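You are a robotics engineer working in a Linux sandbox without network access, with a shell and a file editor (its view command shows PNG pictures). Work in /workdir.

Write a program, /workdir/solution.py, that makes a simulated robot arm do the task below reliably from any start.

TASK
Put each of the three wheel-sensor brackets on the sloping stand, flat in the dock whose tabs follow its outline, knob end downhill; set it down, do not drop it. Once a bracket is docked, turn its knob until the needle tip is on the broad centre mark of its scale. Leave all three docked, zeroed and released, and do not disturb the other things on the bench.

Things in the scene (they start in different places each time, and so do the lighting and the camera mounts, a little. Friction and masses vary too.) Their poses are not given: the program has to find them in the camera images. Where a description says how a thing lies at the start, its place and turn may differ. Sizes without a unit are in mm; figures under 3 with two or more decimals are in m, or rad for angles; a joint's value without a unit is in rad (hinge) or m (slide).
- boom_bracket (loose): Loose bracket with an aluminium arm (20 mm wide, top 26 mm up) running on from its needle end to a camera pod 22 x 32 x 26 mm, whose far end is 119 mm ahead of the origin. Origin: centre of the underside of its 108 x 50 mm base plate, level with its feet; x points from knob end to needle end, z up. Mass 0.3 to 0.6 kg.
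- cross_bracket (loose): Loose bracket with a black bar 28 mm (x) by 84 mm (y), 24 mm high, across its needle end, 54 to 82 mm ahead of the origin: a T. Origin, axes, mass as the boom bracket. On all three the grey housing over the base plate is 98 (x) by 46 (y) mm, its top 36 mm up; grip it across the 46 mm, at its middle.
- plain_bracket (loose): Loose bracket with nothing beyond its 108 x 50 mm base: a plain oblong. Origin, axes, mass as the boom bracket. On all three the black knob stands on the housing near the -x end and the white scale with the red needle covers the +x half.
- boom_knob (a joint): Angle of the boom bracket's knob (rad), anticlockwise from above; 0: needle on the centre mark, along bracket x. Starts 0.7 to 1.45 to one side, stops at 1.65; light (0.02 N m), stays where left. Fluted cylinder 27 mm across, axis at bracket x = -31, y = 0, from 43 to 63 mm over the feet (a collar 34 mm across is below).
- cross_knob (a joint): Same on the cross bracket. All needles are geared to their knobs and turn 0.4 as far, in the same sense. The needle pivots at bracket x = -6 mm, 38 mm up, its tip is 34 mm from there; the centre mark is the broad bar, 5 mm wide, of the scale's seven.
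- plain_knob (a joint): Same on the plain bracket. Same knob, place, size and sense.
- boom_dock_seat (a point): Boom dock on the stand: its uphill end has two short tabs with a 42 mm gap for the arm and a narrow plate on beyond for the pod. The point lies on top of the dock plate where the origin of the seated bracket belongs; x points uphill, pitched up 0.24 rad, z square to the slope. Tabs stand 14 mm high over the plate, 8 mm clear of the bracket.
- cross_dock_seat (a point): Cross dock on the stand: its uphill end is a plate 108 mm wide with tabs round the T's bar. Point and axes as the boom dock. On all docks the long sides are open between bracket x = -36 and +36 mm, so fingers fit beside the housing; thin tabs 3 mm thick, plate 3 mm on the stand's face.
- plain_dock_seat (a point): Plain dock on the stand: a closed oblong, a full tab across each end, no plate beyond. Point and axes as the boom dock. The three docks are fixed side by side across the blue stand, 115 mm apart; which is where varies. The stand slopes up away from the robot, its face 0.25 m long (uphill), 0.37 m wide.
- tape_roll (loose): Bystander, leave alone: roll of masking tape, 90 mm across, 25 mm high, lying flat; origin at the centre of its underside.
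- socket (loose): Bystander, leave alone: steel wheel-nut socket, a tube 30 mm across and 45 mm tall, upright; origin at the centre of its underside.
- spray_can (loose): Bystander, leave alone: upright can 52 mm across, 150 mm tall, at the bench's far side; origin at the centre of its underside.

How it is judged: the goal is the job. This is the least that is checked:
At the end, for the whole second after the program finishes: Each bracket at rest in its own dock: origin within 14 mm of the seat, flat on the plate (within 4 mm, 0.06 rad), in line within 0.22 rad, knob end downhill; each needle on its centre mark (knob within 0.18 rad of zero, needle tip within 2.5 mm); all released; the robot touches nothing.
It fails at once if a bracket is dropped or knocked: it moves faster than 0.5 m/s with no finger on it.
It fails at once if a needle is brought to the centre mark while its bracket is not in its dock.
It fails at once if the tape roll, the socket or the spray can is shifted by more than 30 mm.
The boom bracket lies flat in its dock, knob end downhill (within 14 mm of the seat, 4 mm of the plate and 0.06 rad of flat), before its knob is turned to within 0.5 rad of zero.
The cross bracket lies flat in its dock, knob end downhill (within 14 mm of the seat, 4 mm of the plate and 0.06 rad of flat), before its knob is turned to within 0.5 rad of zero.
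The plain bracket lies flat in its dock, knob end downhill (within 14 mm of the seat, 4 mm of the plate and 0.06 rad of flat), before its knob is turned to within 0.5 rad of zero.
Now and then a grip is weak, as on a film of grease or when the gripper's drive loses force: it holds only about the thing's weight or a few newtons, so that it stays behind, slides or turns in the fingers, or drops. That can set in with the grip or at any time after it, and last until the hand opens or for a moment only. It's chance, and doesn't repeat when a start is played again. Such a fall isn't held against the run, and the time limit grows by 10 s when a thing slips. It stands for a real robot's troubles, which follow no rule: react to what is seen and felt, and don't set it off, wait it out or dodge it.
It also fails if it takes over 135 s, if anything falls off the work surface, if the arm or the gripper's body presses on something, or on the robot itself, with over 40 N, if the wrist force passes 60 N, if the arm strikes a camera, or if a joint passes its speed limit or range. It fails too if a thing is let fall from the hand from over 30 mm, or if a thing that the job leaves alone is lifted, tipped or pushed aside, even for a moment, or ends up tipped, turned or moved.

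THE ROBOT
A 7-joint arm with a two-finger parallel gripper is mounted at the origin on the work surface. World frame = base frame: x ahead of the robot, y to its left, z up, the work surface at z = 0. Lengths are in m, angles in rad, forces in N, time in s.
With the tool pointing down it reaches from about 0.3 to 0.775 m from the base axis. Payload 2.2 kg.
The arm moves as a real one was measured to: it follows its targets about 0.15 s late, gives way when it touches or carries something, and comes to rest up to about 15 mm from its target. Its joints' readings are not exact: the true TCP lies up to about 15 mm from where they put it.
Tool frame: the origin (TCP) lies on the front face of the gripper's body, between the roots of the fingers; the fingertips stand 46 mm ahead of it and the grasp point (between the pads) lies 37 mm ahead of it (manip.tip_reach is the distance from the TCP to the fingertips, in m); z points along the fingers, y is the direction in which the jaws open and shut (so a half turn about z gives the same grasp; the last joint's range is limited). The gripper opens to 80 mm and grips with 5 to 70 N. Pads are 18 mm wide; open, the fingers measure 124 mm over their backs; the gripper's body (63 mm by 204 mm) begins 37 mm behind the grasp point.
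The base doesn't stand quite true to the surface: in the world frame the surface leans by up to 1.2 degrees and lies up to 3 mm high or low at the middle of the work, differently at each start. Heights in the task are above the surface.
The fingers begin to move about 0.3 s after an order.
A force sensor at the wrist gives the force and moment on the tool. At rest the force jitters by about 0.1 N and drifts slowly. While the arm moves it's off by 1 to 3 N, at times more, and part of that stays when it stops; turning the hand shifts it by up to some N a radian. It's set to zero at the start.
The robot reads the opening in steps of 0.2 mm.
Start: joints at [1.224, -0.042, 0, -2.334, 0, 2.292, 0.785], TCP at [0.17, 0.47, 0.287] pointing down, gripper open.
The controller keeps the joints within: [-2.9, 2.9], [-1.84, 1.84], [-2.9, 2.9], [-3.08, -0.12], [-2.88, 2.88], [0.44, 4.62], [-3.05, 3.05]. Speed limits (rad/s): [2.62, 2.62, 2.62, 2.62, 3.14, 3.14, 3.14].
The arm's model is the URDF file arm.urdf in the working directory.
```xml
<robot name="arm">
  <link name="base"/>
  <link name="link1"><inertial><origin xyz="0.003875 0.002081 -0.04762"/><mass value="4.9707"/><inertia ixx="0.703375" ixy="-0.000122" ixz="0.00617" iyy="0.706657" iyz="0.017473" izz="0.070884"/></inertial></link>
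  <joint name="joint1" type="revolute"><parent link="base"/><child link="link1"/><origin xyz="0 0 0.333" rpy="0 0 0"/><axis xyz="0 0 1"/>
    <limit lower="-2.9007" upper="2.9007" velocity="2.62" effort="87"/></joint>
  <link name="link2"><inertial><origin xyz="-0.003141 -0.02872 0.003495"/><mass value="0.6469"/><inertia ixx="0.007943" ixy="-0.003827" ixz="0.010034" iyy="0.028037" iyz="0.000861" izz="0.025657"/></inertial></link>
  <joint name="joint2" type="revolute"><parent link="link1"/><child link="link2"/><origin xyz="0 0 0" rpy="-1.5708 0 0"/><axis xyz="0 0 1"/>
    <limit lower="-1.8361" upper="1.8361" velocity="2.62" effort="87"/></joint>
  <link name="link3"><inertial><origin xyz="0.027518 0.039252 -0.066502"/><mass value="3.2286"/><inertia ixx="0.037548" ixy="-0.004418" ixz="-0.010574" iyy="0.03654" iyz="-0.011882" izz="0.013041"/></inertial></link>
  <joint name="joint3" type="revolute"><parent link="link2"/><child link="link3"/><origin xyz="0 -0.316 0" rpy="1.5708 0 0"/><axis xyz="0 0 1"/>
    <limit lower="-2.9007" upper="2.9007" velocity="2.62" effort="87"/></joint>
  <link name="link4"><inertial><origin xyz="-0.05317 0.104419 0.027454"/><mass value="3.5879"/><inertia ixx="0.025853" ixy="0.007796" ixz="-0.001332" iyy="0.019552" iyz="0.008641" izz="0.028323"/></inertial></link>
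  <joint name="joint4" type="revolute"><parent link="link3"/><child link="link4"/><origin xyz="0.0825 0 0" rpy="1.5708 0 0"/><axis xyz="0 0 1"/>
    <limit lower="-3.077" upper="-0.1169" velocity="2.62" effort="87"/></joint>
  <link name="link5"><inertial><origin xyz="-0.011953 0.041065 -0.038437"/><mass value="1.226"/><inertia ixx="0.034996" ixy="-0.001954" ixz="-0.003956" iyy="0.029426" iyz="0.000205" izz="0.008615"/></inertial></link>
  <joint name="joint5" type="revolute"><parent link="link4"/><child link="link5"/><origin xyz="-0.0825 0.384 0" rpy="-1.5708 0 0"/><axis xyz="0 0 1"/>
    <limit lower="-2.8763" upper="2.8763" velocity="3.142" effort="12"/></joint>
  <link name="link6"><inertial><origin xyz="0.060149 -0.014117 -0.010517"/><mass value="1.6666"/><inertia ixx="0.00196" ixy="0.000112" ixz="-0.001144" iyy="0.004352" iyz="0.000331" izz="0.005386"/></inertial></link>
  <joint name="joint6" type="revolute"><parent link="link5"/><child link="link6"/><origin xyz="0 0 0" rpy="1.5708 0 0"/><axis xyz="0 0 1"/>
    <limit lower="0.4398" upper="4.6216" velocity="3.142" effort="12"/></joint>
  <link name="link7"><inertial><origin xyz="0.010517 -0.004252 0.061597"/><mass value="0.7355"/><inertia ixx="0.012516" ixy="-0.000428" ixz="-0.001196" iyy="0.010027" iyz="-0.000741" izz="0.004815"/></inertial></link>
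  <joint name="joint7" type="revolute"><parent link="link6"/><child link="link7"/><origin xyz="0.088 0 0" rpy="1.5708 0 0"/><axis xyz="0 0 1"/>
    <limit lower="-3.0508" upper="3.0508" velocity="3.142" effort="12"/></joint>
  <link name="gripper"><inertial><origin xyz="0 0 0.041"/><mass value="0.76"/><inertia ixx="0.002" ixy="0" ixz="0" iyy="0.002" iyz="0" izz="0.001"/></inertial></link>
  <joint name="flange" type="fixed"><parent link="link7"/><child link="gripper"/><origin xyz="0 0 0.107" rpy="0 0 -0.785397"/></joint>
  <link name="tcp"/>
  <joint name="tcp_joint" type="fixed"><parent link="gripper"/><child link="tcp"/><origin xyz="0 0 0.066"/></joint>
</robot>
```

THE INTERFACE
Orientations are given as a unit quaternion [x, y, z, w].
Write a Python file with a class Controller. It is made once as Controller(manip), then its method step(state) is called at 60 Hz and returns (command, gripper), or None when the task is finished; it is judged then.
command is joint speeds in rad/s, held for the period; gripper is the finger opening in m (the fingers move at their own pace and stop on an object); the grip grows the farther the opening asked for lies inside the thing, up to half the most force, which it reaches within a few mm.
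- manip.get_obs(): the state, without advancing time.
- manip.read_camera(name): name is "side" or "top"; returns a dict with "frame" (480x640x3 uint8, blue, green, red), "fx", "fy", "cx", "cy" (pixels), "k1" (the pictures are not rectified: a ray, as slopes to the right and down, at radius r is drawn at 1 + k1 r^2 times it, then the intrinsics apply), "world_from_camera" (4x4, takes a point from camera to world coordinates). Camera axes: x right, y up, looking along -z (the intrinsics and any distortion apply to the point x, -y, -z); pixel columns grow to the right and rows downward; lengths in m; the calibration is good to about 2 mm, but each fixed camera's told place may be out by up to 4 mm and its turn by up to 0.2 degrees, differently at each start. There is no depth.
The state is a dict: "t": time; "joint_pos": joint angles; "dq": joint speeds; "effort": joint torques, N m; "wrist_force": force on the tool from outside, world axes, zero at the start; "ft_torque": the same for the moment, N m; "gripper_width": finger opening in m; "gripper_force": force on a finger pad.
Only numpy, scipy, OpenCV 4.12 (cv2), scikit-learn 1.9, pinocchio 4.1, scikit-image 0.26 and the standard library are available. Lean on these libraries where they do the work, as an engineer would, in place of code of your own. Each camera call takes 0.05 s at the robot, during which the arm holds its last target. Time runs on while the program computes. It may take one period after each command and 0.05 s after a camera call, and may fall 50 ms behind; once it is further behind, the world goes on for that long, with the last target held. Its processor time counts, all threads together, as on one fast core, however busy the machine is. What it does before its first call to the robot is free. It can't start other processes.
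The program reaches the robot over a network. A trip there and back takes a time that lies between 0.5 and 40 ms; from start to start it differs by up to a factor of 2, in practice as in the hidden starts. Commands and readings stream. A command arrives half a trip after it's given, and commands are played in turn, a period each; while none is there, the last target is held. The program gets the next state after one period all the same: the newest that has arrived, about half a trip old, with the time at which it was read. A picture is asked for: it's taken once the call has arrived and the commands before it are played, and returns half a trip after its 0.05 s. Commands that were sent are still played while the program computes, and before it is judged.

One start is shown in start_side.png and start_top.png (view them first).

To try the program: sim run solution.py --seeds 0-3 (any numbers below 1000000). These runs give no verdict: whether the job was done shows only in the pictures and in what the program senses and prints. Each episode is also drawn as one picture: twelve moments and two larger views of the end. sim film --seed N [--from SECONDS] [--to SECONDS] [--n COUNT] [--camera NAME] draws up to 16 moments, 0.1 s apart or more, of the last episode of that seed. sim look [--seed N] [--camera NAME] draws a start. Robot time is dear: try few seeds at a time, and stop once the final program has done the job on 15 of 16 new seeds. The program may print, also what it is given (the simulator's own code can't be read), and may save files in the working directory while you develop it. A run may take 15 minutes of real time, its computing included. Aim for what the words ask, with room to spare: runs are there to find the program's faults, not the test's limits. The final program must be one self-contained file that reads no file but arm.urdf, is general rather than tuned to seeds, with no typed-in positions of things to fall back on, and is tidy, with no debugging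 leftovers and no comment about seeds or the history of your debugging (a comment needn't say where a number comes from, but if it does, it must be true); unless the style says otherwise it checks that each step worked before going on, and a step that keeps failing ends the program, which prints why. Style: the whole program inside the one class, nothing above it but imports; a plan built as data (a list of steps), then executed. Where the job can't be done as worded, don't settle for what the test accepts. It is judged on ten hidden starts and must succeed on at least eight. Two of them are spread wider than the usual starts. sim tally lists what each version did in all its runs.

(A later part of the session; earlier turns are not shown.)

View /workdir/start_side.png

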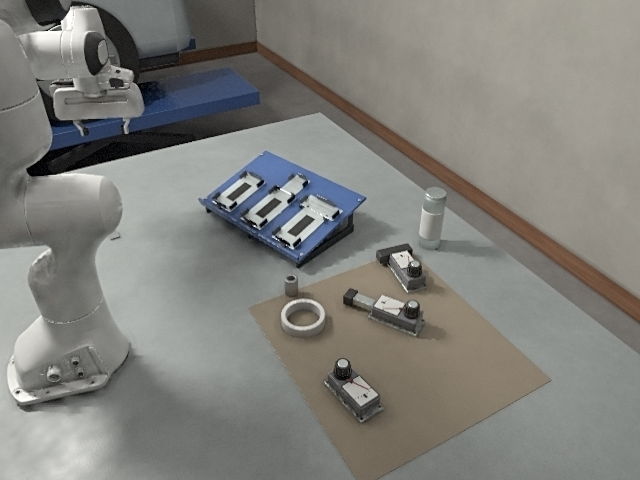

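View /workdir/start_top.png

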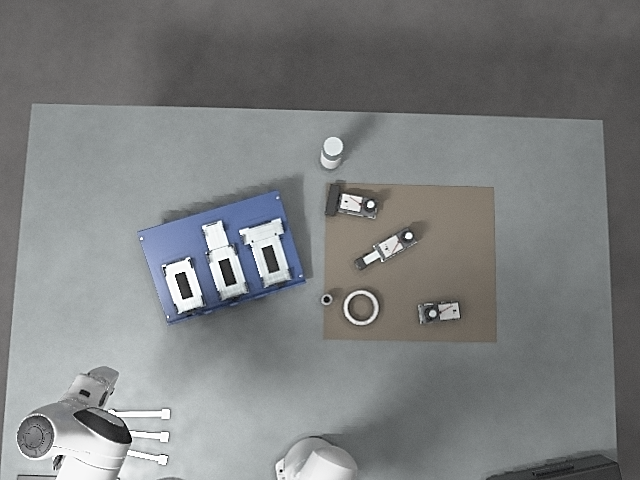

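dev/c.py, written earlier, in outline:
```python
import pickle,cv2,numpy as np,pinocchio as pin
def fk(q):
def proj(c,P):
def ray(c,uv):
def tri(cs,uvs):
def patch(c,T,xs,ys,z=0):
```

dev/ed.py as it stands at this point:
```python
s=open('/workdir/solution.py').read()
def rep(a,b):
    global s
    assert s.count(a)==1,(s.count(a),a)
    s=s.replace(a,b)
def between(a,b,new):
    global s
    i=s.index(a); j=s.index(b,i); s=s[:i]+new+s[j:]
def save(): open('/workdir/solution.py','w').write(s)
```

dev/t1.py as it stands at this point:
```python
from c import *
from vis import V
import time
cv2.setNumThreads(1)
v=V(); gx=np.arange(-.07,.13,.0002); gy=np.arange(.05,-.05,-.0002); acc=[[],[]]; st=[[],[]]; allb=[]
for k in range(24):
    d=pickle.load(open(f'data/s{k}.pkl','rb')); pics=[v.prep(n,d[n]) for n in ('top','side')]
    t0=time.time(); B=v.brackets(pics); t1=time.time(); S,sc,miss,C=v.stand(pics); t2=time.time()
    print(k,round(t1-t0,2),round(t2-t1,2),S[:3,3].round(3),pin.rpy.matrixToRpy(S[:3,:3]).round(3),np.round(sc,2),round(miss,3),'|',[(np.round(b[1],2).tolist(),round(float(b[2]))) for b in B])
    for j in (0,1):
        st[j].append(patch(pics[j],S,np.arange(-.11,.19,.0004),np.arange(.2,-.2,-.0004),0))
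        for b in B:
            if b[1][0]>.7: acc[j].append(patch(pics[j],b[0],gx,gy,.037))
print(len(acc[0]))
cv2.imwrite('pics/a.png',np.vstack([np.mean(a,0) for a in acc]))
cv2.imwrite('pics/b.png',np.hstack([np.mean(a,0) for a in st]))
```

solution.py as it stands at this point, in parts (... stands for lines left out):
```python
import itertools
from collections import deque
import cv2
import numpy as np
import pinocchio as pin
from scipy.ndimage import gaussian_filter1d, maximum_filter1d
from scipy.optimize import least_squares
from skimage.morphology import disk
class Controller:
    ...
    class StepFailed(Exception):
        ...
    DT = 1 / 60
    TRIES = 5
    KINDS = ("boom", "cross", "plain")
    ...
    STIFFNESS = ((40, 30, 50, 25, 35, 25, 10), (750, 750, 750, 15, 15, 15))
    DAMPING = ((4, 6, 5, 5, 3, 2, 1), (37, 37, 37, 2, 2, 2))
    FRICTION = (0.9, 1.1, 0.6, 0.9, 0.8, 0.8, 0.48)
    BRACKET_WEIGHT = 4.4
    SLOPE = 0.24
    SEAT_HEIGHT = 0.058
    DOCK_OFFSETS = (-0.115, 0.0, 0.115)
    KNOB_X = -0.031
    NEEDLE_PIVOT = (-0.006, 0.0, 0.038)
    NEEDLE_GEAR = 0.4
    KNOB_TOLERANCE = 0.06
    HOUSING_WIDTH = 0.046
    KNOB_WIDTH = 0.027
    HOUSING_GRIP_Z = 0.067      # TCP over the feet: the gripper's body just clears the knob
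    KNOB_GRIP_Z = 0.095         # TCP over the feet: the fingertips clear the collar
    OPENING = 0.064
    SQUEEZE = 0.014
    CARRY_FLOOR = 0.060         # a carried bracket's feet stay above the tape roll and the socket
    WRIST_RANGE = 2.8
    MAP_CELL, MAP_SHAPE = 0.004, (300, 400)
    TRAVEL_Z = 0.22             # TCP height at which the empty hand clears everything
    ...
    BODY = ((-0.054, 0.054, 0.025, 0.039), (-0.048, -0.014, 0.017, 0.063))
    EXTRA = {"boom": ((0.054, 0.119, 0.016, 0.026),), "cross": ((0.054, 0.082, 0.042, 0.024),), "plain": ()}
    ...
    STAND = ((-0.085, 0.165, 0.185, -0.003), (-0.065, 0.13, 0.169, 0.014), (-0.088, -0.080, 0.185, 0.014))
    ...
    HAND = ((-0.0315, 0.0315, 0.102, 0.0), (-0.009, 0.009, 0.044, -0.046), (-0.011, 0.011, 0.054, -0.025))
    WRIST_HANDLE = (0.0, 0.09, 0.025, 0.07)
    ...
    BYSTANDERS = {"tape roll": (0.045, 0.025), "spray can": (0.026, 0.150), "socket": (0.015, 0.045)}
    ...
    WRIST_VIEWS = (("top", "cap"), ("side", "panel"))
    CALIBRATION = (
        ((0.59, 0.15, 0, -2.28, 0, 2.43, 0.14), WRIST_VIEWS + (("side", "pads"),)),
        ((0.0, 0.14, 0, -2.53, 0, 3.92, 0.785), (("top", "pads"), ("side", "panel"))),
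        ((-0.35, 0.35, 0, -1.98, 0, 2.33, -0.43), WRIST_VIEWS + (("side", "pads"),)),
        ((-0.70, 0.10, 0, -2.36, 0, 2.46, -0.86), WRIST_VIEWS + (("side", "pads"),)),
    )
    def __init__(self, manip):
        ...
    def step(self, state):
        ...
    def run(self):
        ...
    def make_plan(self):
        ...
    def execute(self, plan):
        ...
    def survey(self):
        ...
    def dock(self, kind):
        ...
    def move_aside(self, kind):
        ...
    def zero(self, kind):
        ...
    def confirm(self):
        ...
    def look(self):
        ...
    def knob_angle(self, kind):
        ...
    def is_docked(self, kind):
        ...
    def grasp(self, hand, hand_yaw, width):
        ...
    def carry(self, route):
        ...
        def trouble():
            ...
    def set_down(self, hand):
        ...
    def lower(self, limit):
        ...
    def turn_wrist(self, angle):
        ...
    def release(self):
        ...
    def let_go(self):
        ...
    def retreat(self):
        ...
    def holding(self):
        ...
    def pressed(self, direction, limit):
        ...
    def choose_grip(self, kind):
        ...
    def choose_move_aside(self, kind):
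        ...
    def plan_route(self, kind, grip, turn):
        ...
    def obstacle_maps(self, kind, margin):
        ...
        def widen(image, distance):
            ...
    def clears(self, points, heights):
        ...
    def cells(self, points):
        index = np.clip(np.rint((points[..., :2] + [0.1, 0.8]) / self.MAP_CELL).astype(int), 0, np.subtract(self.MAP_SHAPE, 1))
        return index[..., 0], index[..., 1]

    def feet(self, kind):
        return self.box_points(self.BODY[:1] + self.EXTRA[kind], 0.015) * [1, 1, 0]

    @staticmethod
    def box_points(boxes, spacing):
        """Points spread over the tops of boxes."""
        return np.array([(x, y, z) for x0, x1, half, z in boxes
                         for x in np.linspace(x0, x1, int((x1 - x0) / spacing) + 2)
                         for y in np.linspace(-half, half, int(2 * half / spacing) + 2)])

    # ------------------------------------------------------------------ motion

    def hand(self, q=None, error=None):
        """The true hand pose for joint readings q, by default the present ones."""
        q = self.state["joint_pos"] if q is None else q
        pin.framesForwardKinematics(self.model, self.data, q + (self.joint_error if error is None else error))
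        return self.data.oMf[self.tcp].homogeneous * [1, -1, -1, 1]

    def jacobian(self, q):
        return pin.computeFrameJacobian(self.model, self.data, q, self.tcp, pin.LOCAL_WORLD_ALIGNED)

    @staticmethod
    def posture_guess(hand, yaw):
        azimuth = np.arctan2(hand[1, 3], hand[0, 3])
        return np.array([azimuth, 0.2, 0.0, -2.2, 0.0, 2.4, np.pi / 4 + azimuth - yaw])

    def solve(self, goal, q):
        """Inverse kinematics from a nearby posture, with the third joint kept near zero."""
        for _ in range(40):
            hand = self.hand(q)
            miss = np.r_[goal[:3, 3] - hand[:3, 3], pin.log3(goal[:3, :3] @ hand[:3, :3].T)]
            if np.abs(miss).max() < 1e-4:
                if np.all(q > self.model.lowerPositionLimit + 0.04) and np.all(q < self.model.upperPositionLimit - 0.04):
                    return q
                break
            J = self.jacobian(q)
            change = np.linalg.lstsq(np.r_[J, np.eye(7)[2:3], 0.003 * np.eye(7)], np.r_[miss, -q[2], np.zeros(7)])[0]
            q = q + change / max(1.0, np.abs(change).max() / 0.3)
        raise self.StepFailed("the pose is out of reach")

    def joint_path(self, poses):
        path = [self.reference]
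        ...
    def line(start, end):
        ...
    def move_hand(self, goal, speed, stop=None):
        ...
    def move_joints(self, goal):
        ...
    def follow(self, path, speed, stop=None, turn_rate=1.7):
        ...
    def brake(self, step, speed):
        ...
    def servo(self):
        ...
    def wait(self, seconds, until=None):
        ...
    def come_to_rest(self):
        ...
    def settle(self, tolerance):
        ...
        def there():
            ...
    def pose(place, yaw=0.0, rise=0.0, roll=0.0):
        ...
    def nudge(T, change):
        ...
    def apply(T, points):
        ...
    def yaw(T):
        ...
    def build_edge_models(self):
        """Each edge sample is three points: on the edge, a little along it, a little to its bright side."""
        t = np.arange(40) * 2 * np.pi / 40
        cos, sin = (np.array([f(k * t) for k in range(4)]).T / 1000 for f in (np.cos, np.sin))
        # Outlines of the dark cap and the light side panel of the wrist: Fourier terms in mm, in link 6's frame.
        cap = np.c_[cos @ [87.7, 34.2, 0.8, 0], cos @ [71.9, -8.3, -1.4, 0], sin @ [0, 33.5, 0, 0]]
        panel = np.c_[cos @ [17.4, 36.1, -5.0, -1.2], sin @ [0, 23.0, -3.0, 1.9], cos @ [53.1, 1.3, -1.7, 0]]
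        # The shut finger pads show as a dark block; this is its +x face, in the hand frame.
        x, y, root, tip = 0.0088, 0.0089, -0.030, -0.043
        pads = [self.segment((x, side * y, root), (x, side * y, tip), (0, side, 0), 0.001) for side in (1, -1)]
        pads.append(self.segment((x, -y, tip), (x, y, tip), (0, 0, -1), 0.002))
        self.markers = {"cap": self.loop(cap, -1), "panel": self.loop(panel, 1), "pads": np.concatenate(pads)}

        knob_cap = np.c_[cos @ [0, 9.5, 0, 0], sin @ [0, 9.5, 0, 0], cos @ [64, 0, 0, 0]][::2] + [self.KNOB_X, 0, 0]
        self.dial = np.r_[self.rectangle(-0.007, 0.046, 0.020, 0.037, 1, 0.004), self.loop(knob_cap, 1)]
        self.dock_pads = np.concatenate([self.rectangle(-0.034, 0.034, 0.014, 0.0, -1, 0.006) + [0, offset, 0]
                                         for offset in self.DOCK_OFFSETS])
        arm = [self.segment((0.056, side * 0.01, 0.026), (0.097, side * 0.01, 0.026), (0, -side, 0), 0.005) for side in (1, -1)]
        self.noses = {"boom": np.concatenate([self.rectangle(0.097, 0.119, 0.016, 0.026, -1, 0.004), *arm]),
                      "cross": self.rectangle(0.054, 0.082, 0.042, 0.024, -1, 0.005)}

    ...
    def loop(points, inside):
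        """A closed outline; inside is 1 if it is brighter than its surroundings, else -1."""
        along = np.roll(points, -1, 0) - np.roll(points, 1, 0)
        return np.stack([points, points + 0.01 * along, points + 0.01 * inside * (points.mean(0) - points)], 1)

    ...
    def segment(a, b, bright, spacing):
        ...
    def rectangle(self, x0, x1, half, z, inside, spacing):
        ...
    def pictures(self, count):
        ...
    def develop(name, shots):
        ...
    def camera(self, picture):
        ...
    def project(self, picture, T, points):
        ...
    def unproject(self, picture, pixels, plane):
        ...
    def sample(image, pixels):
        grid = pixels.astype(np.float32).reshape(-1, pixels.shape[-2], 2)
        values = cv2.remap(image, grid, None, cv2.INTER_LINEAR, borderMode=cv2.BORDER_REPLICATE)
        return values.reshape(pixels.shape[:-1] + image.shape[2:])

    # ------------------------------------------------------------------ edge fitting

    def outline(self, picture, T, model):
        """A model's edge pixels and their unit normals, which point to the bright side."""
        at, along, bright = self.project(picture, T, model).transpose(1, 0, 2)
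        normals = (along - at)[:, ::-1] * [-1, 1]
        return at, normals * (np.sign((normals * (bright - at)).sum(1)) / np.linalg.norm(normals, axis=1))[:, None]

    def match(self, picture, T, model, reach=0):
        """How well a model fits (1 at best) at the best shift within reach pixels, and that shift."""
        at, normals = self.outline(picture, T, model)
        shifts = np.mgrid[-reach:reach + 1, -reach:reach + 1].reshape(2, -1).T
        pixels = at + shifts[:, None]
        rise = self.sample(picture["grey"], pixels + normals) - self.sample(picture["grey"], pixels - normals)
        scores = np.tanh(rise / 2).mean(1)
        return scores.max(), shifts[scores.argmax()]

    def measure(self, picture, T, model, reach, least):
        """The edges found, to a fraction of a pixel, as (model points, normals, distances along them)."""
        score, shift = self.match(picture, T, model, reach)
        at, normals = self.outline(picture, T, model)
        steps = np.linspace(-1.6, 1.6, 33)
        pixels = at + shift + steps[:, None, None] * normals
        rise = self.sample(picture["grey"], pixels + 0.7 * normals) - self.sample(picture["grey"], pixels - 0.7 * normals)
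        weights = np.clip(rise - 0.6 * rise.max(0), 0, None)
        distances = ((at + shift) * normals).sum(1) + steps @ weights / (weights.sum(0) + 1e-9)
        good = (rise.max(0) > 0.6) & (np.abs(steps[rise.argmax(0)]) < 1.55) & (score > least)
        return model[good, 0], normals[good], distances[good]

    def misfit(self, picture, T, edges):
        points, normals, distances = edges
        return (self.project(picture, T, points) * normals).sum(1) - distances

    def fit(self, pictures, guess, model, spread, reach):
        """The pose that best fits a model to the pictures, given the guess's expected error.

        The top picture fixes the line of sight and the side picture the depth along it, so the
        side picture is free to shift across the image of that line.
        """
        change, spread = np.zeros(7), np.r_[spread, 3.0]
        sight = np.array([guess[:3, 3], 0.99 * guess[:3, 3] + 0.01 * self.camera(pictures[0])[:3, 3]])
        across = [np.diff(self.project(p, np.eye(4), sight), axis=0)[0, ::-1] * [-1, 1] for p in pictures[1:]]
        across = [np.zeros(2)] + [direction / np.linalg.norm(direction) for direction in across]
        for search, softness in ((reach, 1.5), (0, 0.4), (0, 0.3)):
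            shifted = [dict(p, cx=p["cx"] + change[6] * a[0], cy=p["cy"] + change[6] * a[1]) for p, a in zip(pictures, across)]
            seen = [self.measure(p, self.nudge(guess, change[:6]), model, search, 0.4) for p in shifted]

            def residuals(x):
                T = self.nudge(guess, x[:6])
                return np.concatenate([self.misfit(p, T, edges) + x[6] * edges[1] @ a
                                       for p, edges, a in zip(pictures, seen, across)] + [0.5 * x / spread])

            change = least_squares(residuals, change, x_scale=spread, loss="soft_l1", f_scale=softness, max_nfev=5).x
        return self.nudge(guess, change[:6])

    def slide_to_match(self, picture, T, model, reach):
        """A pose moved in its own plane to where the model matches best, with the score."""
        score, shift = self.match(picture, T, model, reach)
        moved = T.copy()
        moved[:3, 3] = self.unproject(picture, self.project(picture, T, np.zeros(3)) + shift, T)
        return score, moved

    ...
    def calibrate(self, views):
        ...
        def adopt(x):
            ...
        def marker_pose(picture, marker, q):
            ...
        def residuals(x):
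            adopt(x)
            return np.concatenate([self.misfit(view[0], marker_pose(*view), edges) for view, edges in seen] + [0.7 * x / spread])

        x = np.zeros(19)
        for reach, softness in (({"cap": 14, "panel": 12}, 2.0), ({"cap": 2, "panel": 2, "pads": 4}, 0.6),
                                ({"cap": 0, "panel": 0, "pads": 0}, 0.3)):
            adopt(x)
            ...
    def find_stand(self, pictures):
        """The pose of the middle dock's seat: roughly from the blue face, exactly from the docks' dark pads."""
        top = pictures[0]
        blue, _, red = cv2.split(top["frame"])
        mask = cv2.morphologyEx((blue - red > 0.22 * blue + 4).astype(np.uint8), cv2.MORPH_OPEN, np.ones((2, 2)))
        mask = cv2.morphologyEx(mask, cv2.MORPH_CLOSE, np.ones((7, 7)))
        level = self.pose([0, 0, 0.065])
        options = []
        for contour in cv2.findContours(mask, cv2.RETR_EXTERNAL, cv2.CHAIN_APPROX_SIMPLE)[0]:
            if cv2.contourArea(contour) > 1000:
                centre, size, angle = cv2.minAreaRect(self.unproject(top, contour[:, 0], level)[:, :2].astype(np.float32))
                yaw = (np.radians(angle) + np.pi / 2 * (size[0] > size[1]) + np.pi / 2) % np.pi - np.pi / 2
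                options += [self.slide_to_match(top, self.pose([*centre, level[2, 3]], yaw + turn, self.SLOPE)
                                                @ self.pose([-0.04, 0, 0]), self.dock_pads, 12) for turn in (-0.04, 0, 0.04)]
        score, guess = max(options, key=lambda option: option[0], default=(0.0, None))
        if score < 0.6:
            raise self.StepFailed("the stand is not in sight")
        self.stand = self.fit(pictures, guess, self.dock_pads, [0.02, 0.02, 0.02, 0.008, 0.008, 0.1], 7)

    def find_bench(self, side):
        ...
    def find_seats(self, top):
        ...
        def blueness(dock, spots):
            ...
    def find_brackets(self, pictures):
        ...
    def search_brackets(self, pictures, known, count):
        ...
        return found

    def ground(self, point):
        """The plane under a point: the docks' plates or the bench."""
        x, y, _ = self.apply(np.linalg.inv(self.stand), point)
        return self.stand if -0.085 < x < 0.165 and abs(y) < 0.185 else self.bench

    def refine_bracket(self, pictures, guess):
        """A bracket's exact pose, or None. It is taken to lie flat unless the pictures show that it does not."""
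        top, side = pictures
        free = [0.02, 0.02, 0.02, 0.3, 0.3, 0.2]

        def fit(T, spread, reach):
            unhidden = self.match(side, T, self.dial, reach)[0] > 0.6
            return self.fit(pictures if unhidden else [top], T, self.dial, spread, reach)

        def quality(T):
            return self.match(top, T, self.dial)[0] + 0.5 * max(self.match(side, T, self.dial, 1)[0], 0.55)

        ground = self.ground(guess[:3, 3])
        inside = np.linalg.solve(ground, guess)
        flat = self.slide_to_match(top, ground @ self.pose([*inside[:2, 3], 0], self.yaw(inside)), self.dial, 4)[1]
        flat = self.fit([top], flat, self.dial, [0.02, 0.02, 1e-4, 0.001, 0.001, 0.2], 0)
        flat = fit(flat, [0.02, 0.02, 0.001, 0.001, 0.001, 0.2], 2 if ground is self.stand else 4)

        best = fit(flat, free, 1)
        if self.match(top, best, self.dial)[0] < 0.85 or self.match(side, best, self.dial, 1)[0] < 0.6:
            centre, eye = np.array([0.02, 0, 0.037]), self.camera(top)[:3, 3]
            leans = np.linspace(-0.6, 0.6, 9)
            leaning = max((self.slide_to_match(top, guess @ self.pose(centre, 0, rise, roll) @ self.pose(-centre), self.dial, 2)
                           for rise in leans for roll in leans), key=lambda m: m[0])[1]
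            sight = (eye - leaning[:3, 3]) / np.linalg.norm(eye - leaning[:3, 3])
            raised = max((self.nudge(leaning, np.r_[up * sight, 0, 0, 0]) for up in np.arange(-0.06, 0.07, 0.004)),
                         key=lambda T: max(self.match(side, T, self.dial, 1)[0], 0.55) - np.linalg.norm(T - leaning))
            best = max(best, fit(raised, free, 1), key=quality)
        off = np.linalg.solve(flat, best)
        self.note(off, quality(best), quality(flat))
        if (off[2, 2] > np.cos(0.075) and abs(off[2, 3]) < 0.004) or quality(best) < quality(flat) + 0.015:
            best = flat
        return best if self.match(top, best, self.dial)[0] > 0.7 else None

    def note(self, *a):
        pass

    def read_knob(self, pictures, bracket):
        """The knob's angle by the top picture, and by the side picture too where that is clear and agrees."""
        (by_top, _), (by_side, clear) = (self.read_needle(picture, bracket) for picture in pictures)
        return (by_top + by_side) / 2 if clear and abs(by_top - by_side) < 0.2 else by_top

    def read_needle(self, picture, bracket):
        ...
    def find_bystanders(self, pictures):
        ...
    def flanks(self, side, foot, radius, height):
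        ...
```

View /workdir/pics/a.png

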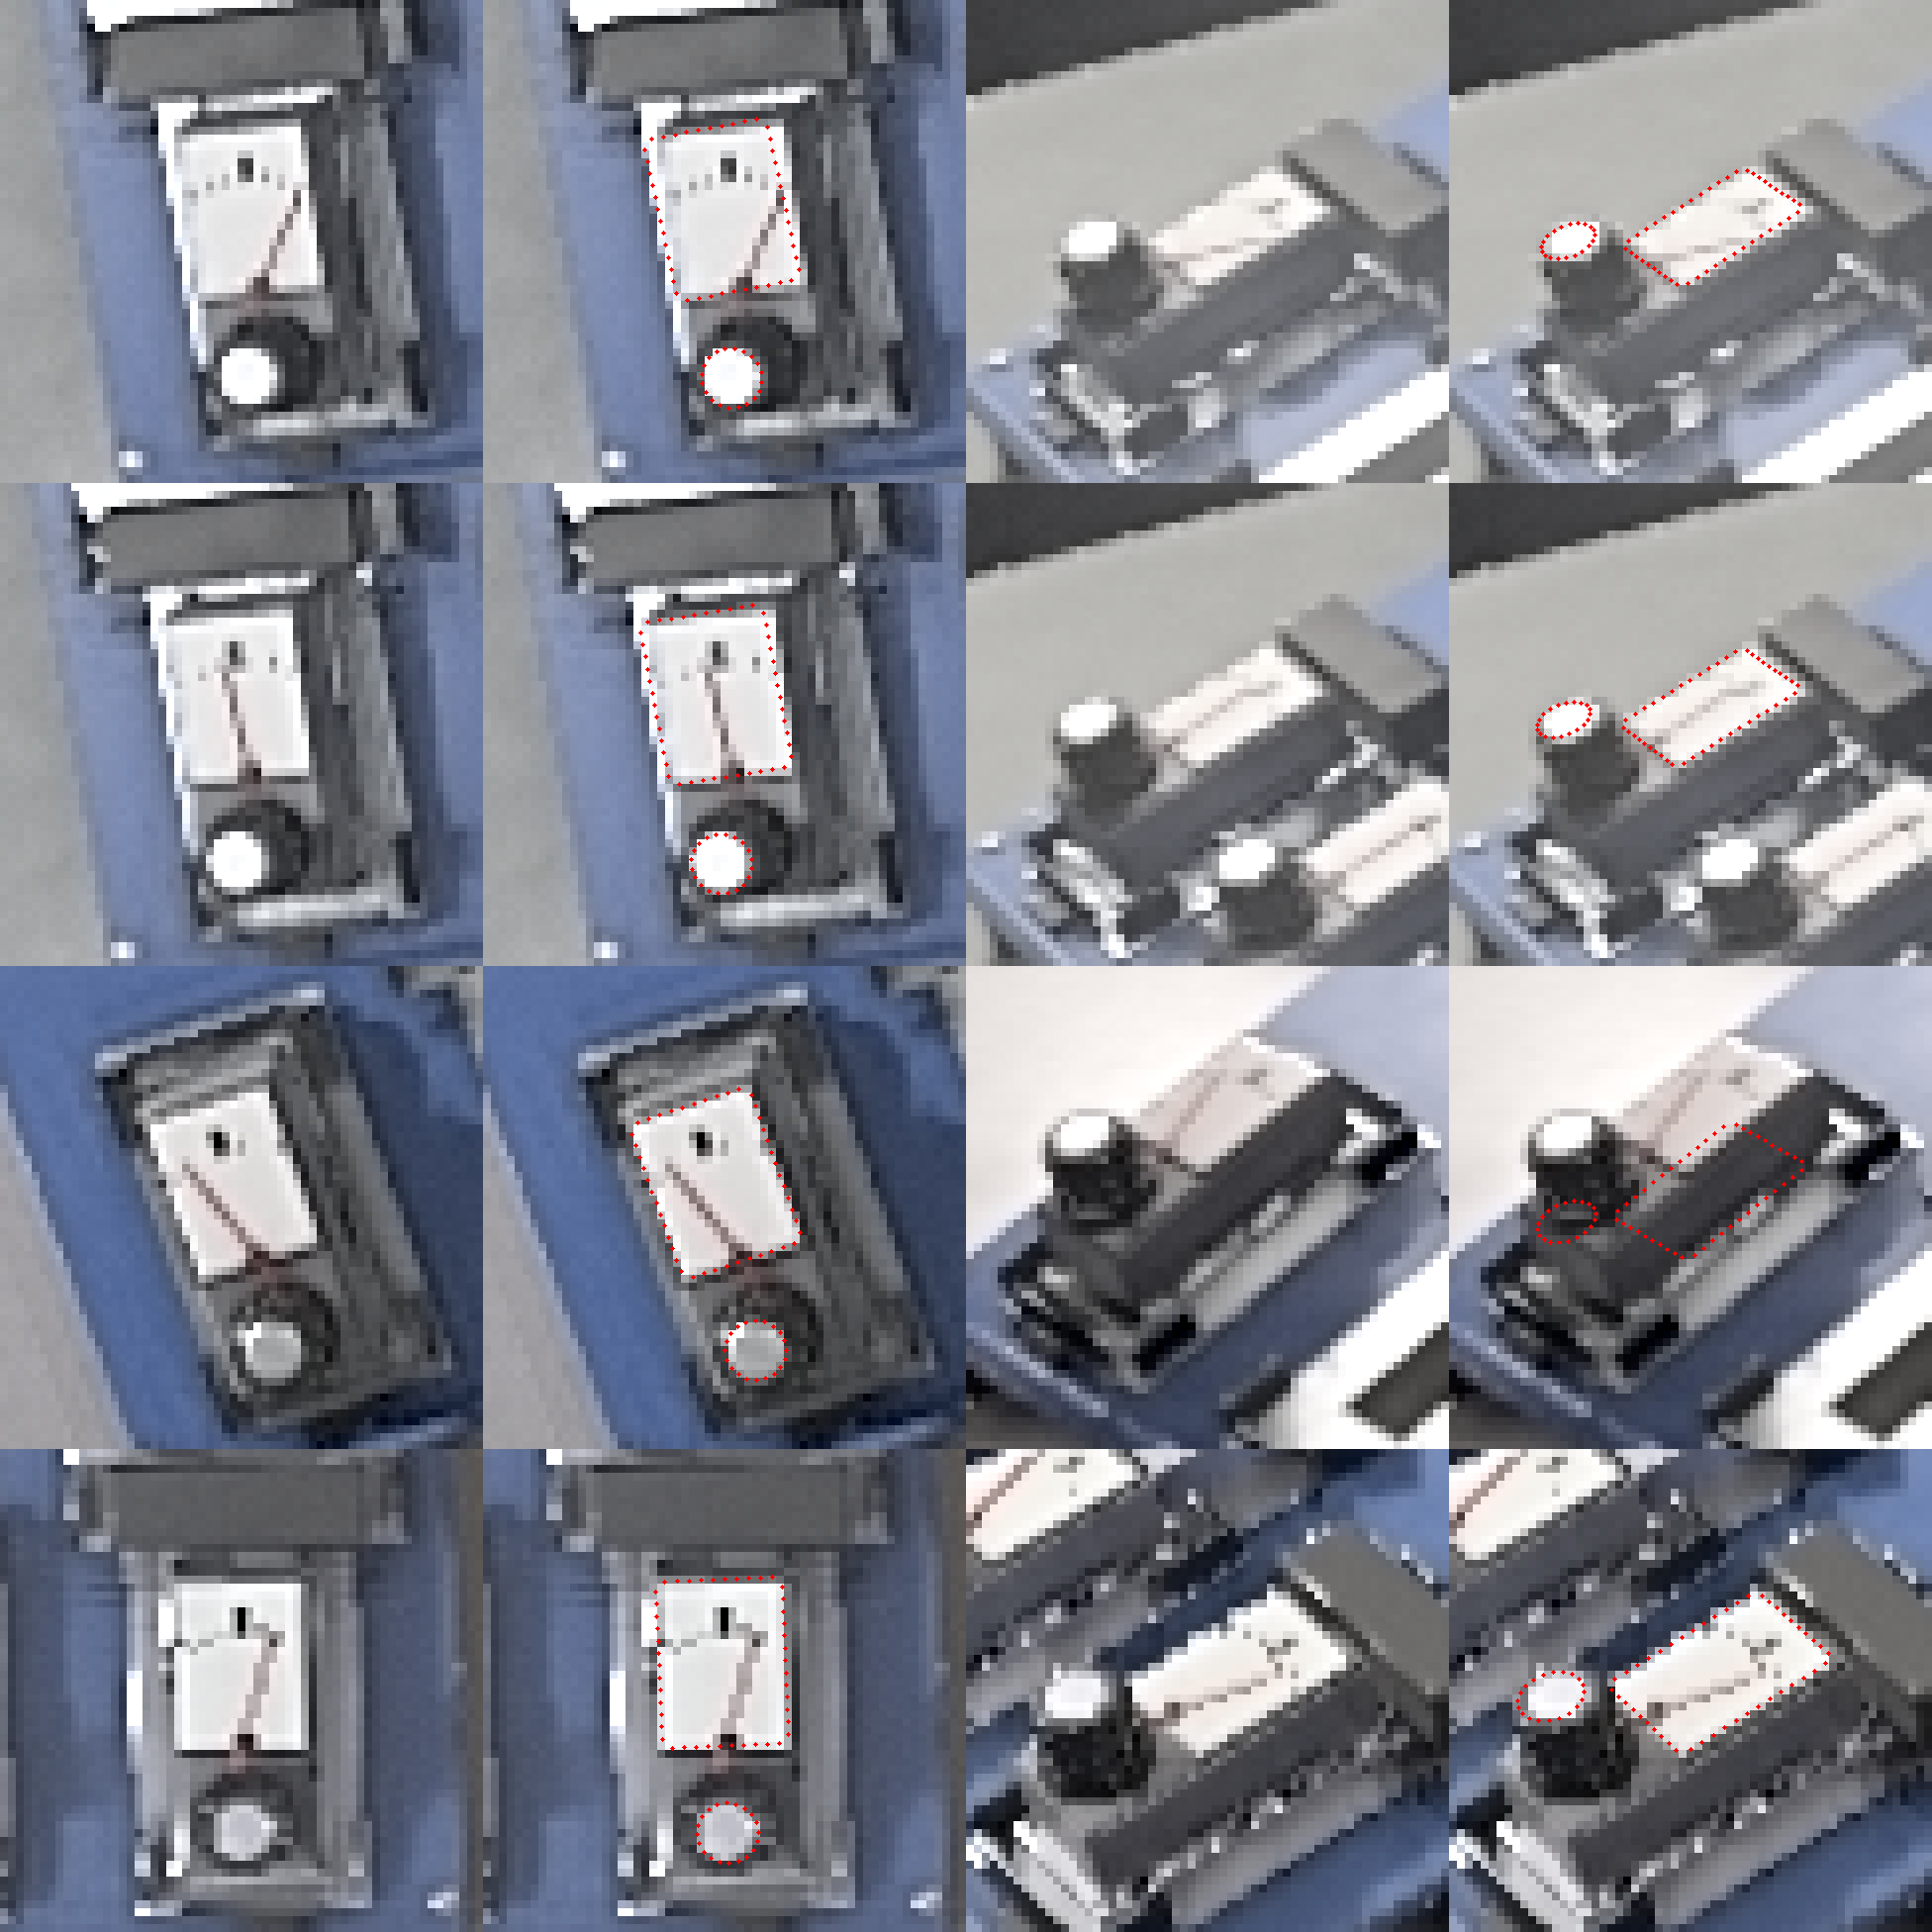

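```bash
cd /workdir/dev; cat > t6.py <<'E'
import sys,glob; sys.path.insert(0,'/workdir')
from c import *
from solution import Controller
from multiprocessing import Pool
def one(f):
    R=pickle.load(open(f,'rb'))
    if not R['seats'] or abs(R['je']).max()>.04: return []
    C=Controller(None); C.camera_error=R['ce']; C.stand=R['stand']; C.seats=R['seats']; fr=[]; C.note=lambda o,a,b: fr.append((np.arccos(min(1,o[2,2])),o[2,3],a-b))
    P=[(R['pics'][i],R['pics'][i+1]) for i in range(0,len(R['pics']),2) if len(R['pics'][i][2])>1]
    out=[]; bench={}; done=set()
    for i,p in enumerate(P):
        pics=[C.develop(n,sh) for st,n,sh in p]
        if i==0: C.find_bench(pics[1]); C.find_brackets(pics); C.find_bench(pics[1])
        C.find_brackets(pics)
        if len(C.brackets)<3: print('MISSING',f,i)
        for k,T in C.brackets.items():
            D=np.linalg.solve(C.seats[k],T); r=[C.read_needle(q,T) for q in pics]
            if np.linalg.norm(D[:3,3])>.05:
                bench[k]=C.knobs[k]
                if i==0: out.append(('bench',f[-12:],k,r[0][0]-r[1][0] if r[1][1] else np.nan))
            else:
                if not C.is_docked(k): print('NOT DOCKED',f,p[0][0]['t'],k,D[:3,3])
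                if k not in done and k in bench: done.add(k); out.append(('dock',f[-12:],k,r[0][0]-bench[k],r[1][0]-bench[k] if r[1][1] else np.nan,C.yaw(D),D[1,3]*1000))
                if i==len(P)-1: out.append(('end',f[-12:],k,r[0][0],r[1][0] if r[1][1] else np.nan))
    return out+[('free',f[-12:],'',*x) for x in fr]
O=sum(Pool(4).map(one,sorted(glob.glob('/workdir/runs/*.pkl'))),[])
for n in ('bench','dock','end','free'):
    A=np.array([o[3:] for o in O if o[0]==n],float); print(n,len(A),'mean',np.nanmean(A,0),'std',np.nanstd(A,0),'max',np.nanmax(abs(A),0),'nan',np.isnan(A).sum(0))
print([(o[1:3],np.round(o[3:],2).tolist()) for o in O if o[0] in('dock','end') and abs(o[3])>.09])
E
cd ..; OMP_NUM_THREADS=1 python dev/t6.py; cd dev; python - <<'E'
from ed import *
rep('''"""Each edge sample is three points: on the edge, a little along it, a little to its bright side."""''',
'''"""Each edge sample is four points: on the edge, a little along it, a little to its bright side,
        and, if the edge lies at a brink and is lost when seen from behind, a little beyond the brink."""''')
rep("(points.mean(0) - points)], 1)","(points.mean(0) - points), points], 1)")
between("    @staticmethod\n    def segment","    # ------",'''    @staticmethod
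    def segment(a, b, bright, count, brink=False):
        points = np.linspace(a, b, count)
        along, bright = 1e-3 * np.subtract(b, a), 1e-4 * np.array(bright)
        return np.stack([points, points + along, points + bright, points - brink * bright], 1)

    def rectangle(self, x0, x1, half, z, inside, spacing, brinks=False):
        """A rectangle's edges, short of the corners; all but the -x edge may be brinks."""
        length, width, end = round((x1 - x0) / spacing), round(2 * half / spacing), half - 0.003
        return np.concatenate(
            [self.segment((x0 + 0.003, side * half, z), (x1 - 0.003, side * half, z), (0, -side * inside, 0), length, brinks)
             for side in (1, -1)]
            + [self.segment((x0, -end, z), (x0, end, z), (inside, 0, 0), width),
               self.segment((x1, -end, z), (x1, end, z), (-inside, 0, 0), width, brinks)])

''')
between("        x, y, root, tip","        self.markers",'''        x, y, tip = 0.0088, 0.0089, -0.043
        pads = [self.segment((x, side * y, -0.033), (x, side * y, -0.040), (0, side, 0), 10) for side in (1, -1)]
        pads.append(self.segment((x, -0.006, tip), (x, 0.006, tip), (0, 0, -1), 9))
''')
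between("        self.dial =","        self.dock_pads",'''        centre_mark = [self.segment((0.0315, side * 0.0025, 0.037), (0.035, side * 0.0025, 0.037), (0, side, 0), 7) for side in (1, -1)]
        hub = [self.segment((-0.005, side * 0.0035, 0.038), (-0.004, side * 0.003, 0.038), (0, side, 0), HUB) for side in (1, -1)]
        self.dial = np.concatenate([self.rectangle(-0.007, 0.046, 0.020, 0.037, 1, 0.004, brinks=True),
                                    self.loop(knob_cap, 1), *centre_mark, *hub])
''')
s2="HUB"
rep("HUB)","int(__import__('os').environ.get('HUB',0)))")
rep("self.segment((0.056, side * 0.01, 0.026), (0.097, side * 0.01, 0.026), (0, -side, 0), 0.005)","self.segment((0.059, side * 0.01, 0.026), (0.094, side * 0.01, 0.026), (0, -side, 0), 8)")
between("    def outline","    def match",'''    def outline(self, picture, T, model):
        """The samples of a model that a camera can see: their points, pixels and unit normals to the bright side."""
        sight = np.linalg.solve(T, self.camera(picture)[:, 3])[:3]
        model = model[(model[:, 3] - model[:, 0]) @ sight > -0.12e-4 * np.linalg.norm(sight)]
        at, along, bright = self.project(picture, T, model[:, :3]).transpose(1, 0, 2)
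        normals = (along - at)[:, ::-1] * [-1, 1]
        normals *= (np.sign((normals * (bright - at)).sum(1)) / np.linalg.norm(normals, axis=1))[:, None]
        return model[:, 0], at, normals

''')
rep("        at, normals = self.outline(picture, T, model)\n        shifts","        _, at, normals = self.outline(picture, T, model)\n        shifts")
rep("        at, normals = self.outline(picture, T, model)\n        steps","        points, at, normals = self.outline(picture, T, model)\n        steps")
rep("return model[good, 0],","return points[good],")
between("    def fit(self","    def slide_to_match",'''    def fit(self, pictures, guess, model, spread, reach):
        """The pose that best fits a model to the pictures, given the guess's expected error.

        The top picture fixes the line of sight and the side picture the depth along it, so the side
        picture is free to shift across the image of that line. Bright areas may bleed in either picture.
        """
        change, spread = np.zeros(9), np.r_[spread, 1.0, 0.2, 0.2]
        sight = np.array([guess[:3, 3], 0.99 * guess[:3, 3] + 0.01 * self.camera(pictures[0])[:3, 3]])
        across = [np.diff(self.project(p, np.eye(4), sight), axis=0)[0, ::-1] * [-1, 1] for p in pictures[1:]]
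        across = [np.zeros(2)] + [direction / np.linalg.norm(direction) for direction in across]
        for search, softness in ((reach, 1.0), (0, 0.4), (0, 0.3)):
            shifted = [dict(p, cx=p["cx"] + change[6] * a[0], cy=p["cy"] + change[6] * a[1]) for p, a in zip(pictures, across)]
            seen = [self.measure(p, self.nudge(guess, change[:6]), model, search, 0.4) for p in shifted]

            def residuals(x):
                T = self.nudge(guess, x[:6])
                misses = np.concatenate([self.misfit(p, T, edges) + x[6] * edges[1] @ a + bleed
                                         for p, edges, a, bleed in zip(pictures, seen, across, x[7:])])
                return np.r_[np.sign(misses) * softness * np.sqrt(np.log1p((misses / softness) ** 2)), 0.4 * x / spread]

            change = least_squares(residuals, change, x_scale=spread, max_nfev=5).x
        return self.nudge(guess, change[:6])

''')
between("    def refine_bracket","    def note",'''    def refine_bracket(self, pictures, guess):
        """A bracket's exact pose, or None. It is taken to lie flat unless the pictures show that it does not."""
        top, side = pictures

        def fit(T, depth, tilt, reach):
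            if self.match(side, T, self.dial, reach)[0] > 0.55:
                return self.fit(pictures, T, self.dial, [0.02, 0.02, depth, tilt, tilt, 0.2], reach)
            return self.fit([top], T, self.dial, [0.02, 0.02, 1e-4, tilt, tilt, 0.2], 0)

        def quality(T):
            return self.match(top, T, self.dial)[0] + 0.5 * max(self.match(side, T, self.dial, 1)[0], 0.5)

        def over_ground(T):
            return np.linalg.solve(self.ground(T[:3, 3]), T)

        ground, inside = self.ground(guess[:3, 3]), over_ground(guess)
        flat = self.slide_to_match(top, ground @ self.pose([*inside[:2, 3], 0], self.yaw(inside)), self.dial, 4)[1]
        flat = self.fit([top], flat, self.dial, [0.02, 0.02, 1e-4, 0.003, 0.003, 0.2], 0)
        flat = fit(flat, 0.001, 0.003, 2 if ground is self.stand else 4)

        best = fit(flat, 0.02, 0.15, 1)
        if quality(best) < 1.15:
            centre, eye = np.array([0.02, 0, 0.037]), self.camera(top)[:3, 3]
            leans = np.linspace(-0.6, 0.6, 9)
            leaning = max((self.slide_to_match(top, flat @ self.pose(centre, 0, rise, roll) @ self.pose(-centre), self.dial, 2)
                           for rise in leans for roll in leans), key=lambda m: m[0])[1]
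            sight = (eye - leaning[:3, 3]) / np.linalg.norm(eye - leaning[:3, 3])
            heights = [self.nudge(leaning, np.r_[up * sight, 0, 0, 0]) for up in np.arange(-0.08, 0.1, 0.004)]
            heights = [T for T in heights if self.apply(over_ground(T), self.feet("plain"))[:, 2].min() > -0.006]
            raised = max(heights, key=lambda T: max(self.match(side, T, self.dial, 1)[0], 0.5), default=flat)
            best = max(best, fit(raised, 0.02, 0.15, 1), key=quality)
        off = np.linalg.solve(flat, best)
        self.note(off, quality(best), quality(flat))
        if (off[2, 2] > np.cos(0.075) and off[2, 3] < 0.004) or quality(best) < quality(flat) + 0.015:
            best = flat
        return best if self.match(top, best, self.dial)[0] > 0.65 else None

''')
save()
E
cd ..; for h in 0 3 6; do HUB=$h OMP_NUM_THREADS=1 python dev/t6.py; done
```

```text
NOT DOCKED /workdir/runs/1799216336640634386.pkl 58.3833 cross [-0.0025  0.0058 -0.0013]
NOT DOCKED /workdir/runs/1799216439076638541.pkl 20.7667 plain [-0.0061  0.0101 -0.0385]
NOT DOCKED /workdir/runs/1799216439076638541.pkl 22.7 plain [-0.0064  0.0108 -0.0415]
NOT DOCKED /workdir/runs/1799216439076638541.pkl 24.6083 plain [-0.0067  0.0108 -0.0416]
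NOT DOCKED /workdir/runs/1799216439076638541.pkl 26.5333 plain [-0.0067  0.0109 -0.0418]
NOT DOCKED /workdir/runs/1799216439076638541.pkl 28.5417 plain [-0.0066  0.0108 -0.0416]
bench 39 mean [0.0065] std [0.0604] max [0.1553] nan [6]
dock 37 mean [-0.0126 -0.0783  0.011   0.1459] std [0.0881 0.0947 0.0119 1.9646] max [ 0.4485  0.2724  0.0576 10.0538] nan [ 0 22  0  0]
end 37 mean [ 0.0332 -0.0712] std [0.1366 0.079 ] max [0.799  0.2342] nan [ 0 26]
free 366 mean [ 0.0312 -0.0008  0.0016] std [0.0156 0.0049 0.017 ] max [0.08   0.0413 0.1109] nan [0 0 0]
[(('96381602.pkl', 'cross'), [-0.1, -0.06, 0.02, -0.06]), (('88388816.pkl', 'boom'), [0.1, 0.06, 0.01, -1.48]), (('40634386.pkl', 'cross'), [-0.45, nan, 0.06, 3.99]), (('40634386.pkl', 'cross'), [-0.14, nan]), (('90026547.pkl', 'cross'), [-0.1, -0.19, 0.0, 0.78]), (('90026547.pkl', 'boom'), [0.12, -0.04]), (('76638541.pkl', 'plain'), [0.8, nan]), (('05008605.pkl', 'cross'), [-0.1, nan])]
bench 39 mean [-0.0018] std [0.0458] max [0.1347] nan [7]
dock 37 mean [-0.0219  0.0087  0.0086 -0.0779] std [0.0448 0.0778 0.0092 0.8254] max [0.1082 0.1768 0.0261 1.7874] nan [ 0 25  0  0]
end 37 mean [0.0213 0.0222] std [0.1468 0.0781] max [0.7988 0.1317] nan [ 0 27]
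free 366 mean [ 0.0304 -0.0001  0.0014] std [0.0174 0.0006 0.0128] max [0.0848 0.0029 0.0942] nan [0 0 0]
[(('18812693.pkl', 'cross'), [-0.11, -0.18, 0.01, -1.0]), (('28924629.pkl', 'boom'), [-0.14, nan]), (('28924629.pkl', 'plain'), [-0.12, nan]), (('40634386.pkl', 'cross'), [0.24, nan]), (('90026547.pkl', 'boom'), [0.11, 0.1]), (('76638541.pkl', 'plain'), [0.8, nan]), (('81491430.pkl', 'boom'), [-0.11, nan, 0.02, -0.86]), (('05008605.pkl', 'cross'), [-0.17, nan])]
bench 39 mean [0.0018] std [0.0431] max [0.1352] nan [7]
dock 37 mean [-0.0214 -0.0017  0.0085 -0.0595] std [0.0434 0.0748 0.0089 0.8218] max [0.0944 0.1758 0.0226 1.8262] nan [ 0 25  0  0]
end 37 mean [0.0237 0.0266] std [0.1449 0.0774] max [0.7898 0.1379] nan [ 0 27]
free 366 mean [ 0.0227 -0.0001  0.0003] std [0.0131 0.0005 0.0107] max [0.0741 0.0042 0.0681] nan [0 0 0]
[(('18812693.pkl', 'cross'), [-0.09, -0.18, 0.01, -1.04]), (('28924629.pkl', 'boom'), [-0.13, nan]), (('28924629.pkl', 'plain'), [-0.11, nan]), (('40634386.pkl', 'cross'), [0.24, nan]), (('90026547.pkl', 'boom'), [0.12, 0.08]), (('76638541.pkl', 'plain'), [0.79, nan]), (('81491430.pkl', 'boom'), [-0.09, nan, 0.02, -0.97]), (('05008605.pkl', 'cross'), [-0.18, nan])]
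bench 39 mean [0.0061] std [0.0439] max [0.136] nan [7]
dock 37 mean [-0.0191 -0.0109  0.0083 -0.0472] std [0.0429 0.073  0.0089 0.8215] max [0.0936 0.1711 0.0243 1.8611] nan [ 0 25  0  0]
end 37 mean [0.0246 0.0279] std [0.1443 0.0799] max [0.7848 0.1501] nan [ 0 27]
free 366 mean [ 0.0216 -0.0002  0.0006] std [0.0133 0.0005 0.0096] max [0.0849 0.0045 0.0527] nan [0 0 0]
[(('28924629.pkl', 'boom'), [-0.13, nan]), (('28924629.pkl', 'plain'), [-0.11, nan]), (('40634386.pkl', 'cross'), [0.25, nan]), (('90026547.pkl', 'boom'), [0.12, 0.08]), (('76638541.pkl', 'plain'), [0.78, nan]), (('05008605.pkl', 'cross'), [-0.09, nan, -0.01, 0.64]), (('05008605.pkl', 'cross'), [-0.18, nan])]
```

```bash
cd /workdir; sed -i "s/int(__import__('os').environ.get('HUB',0))/4/" solution.py; cat > dev/t7.py <<'E'
import sys,glob; sys.path.insert(0,'/workdir')
from c import *
from solution import Controller
ims=[];D=[]
for f in sorted(glob.glob('/workdir/runs/*.pkl'))[int(sys.argv[1]):]:
    R=pickle.load(open(f,'rb'))
    if not R['seats'] or abs(R['je']).max()>.04 or R['log'][-1][0]['t']<60: continue
    C=Controller(None); C.camera_error=R['ce']; C.stand=R['stand']; C.seats=R['seats']
    P=[(R['pics'][i],R['pics'][i+1]) for i in range(0,len(R['pics']),2) if len(R['pics'][i][2])>1]
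    pics=[C.develop(n,sh) for st,n,sh in P[0]]
    for _ in range(2): C.find_bench(pics[1]); C.find_brackets(pics)
    k0=dict(C.knobs); pics=[C.develop(n,sh) for st,n,sh in P[-1]]; C.brackets=dict(C.seats); C.find_brackets(pics)
    # turns actually made
    C.joint_error=R['je']; turn={k:0 for k in C.KINDS}; L=R['log']
    for a,b in zip(L,L[1:]):
        if .024<a[0]['gripper_width']<.028 and a[0]['gripper_force']>3:
            h=C.hand(a[0]['joint_pos']); k=min(C.KINDS,key=lambda k:np.linalg.norm(C.seats[k][:2,3]-h[:2,3]))
            if np.linalg.norm(C.seats[k][:2,3]-h[:2,3])<.08: turn[k]+=pin.log3(h[:3,:3].T@C.hand(b[0]['joint_pos'])[:3,:3])[2]
    for k,T in C.brackets.items():
        c=C.project(pics[0],T,np.array([0.018,0,.037])).round(); im=cv2.resize(cv2.getRectSubPix(pics[0]['frame'].astype(np.uint8),(27,27),tuple(c)),None,fx=8,fy=8,interpolation=cv2.INTER_CUBIC)
        cv2.putText(im,'%.2f p%.2f'%(C.knobs[k],k0[k]+turn[k]),(2,14),0,.5,(0,255,0),2); ims.append(im); D.append((k0[k],k0[k]+turn[k],C.knobs[k]))
while len(ims)%9: ims.append(ims[0]*0)
cv2.imwrite('pics/a.png',np.vstack([np.hstack(ims[i:i+9]) for i in range(0,len(ims),9)]))
D=np.array(D); d=D[:,2]-D[:,1]; A=np.c_[D[:,0],np.ones(len(D))]; x=np.linalg.lstsq(A,d)[0]; print('read-pred: std',d.std(),'fit',x,(d-A@x).std(),'max |read|',abs(D[:,2]).max(),'max |pred|',abs(D[:,1]).max(),'max |mean|',abs(D[:,1:].mean(1)).max())
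E
python dev/t7.py 0
```

View /workdir/pics/a.png

```text
read-pred: std 0.0655486258434598 fit [ 0.0345 -0.024 ] 0.05610724772770499 max |read| 0.24470818406756037 max |pred| 0.32464883176712833 max |mean| 0.28467850791734434
```

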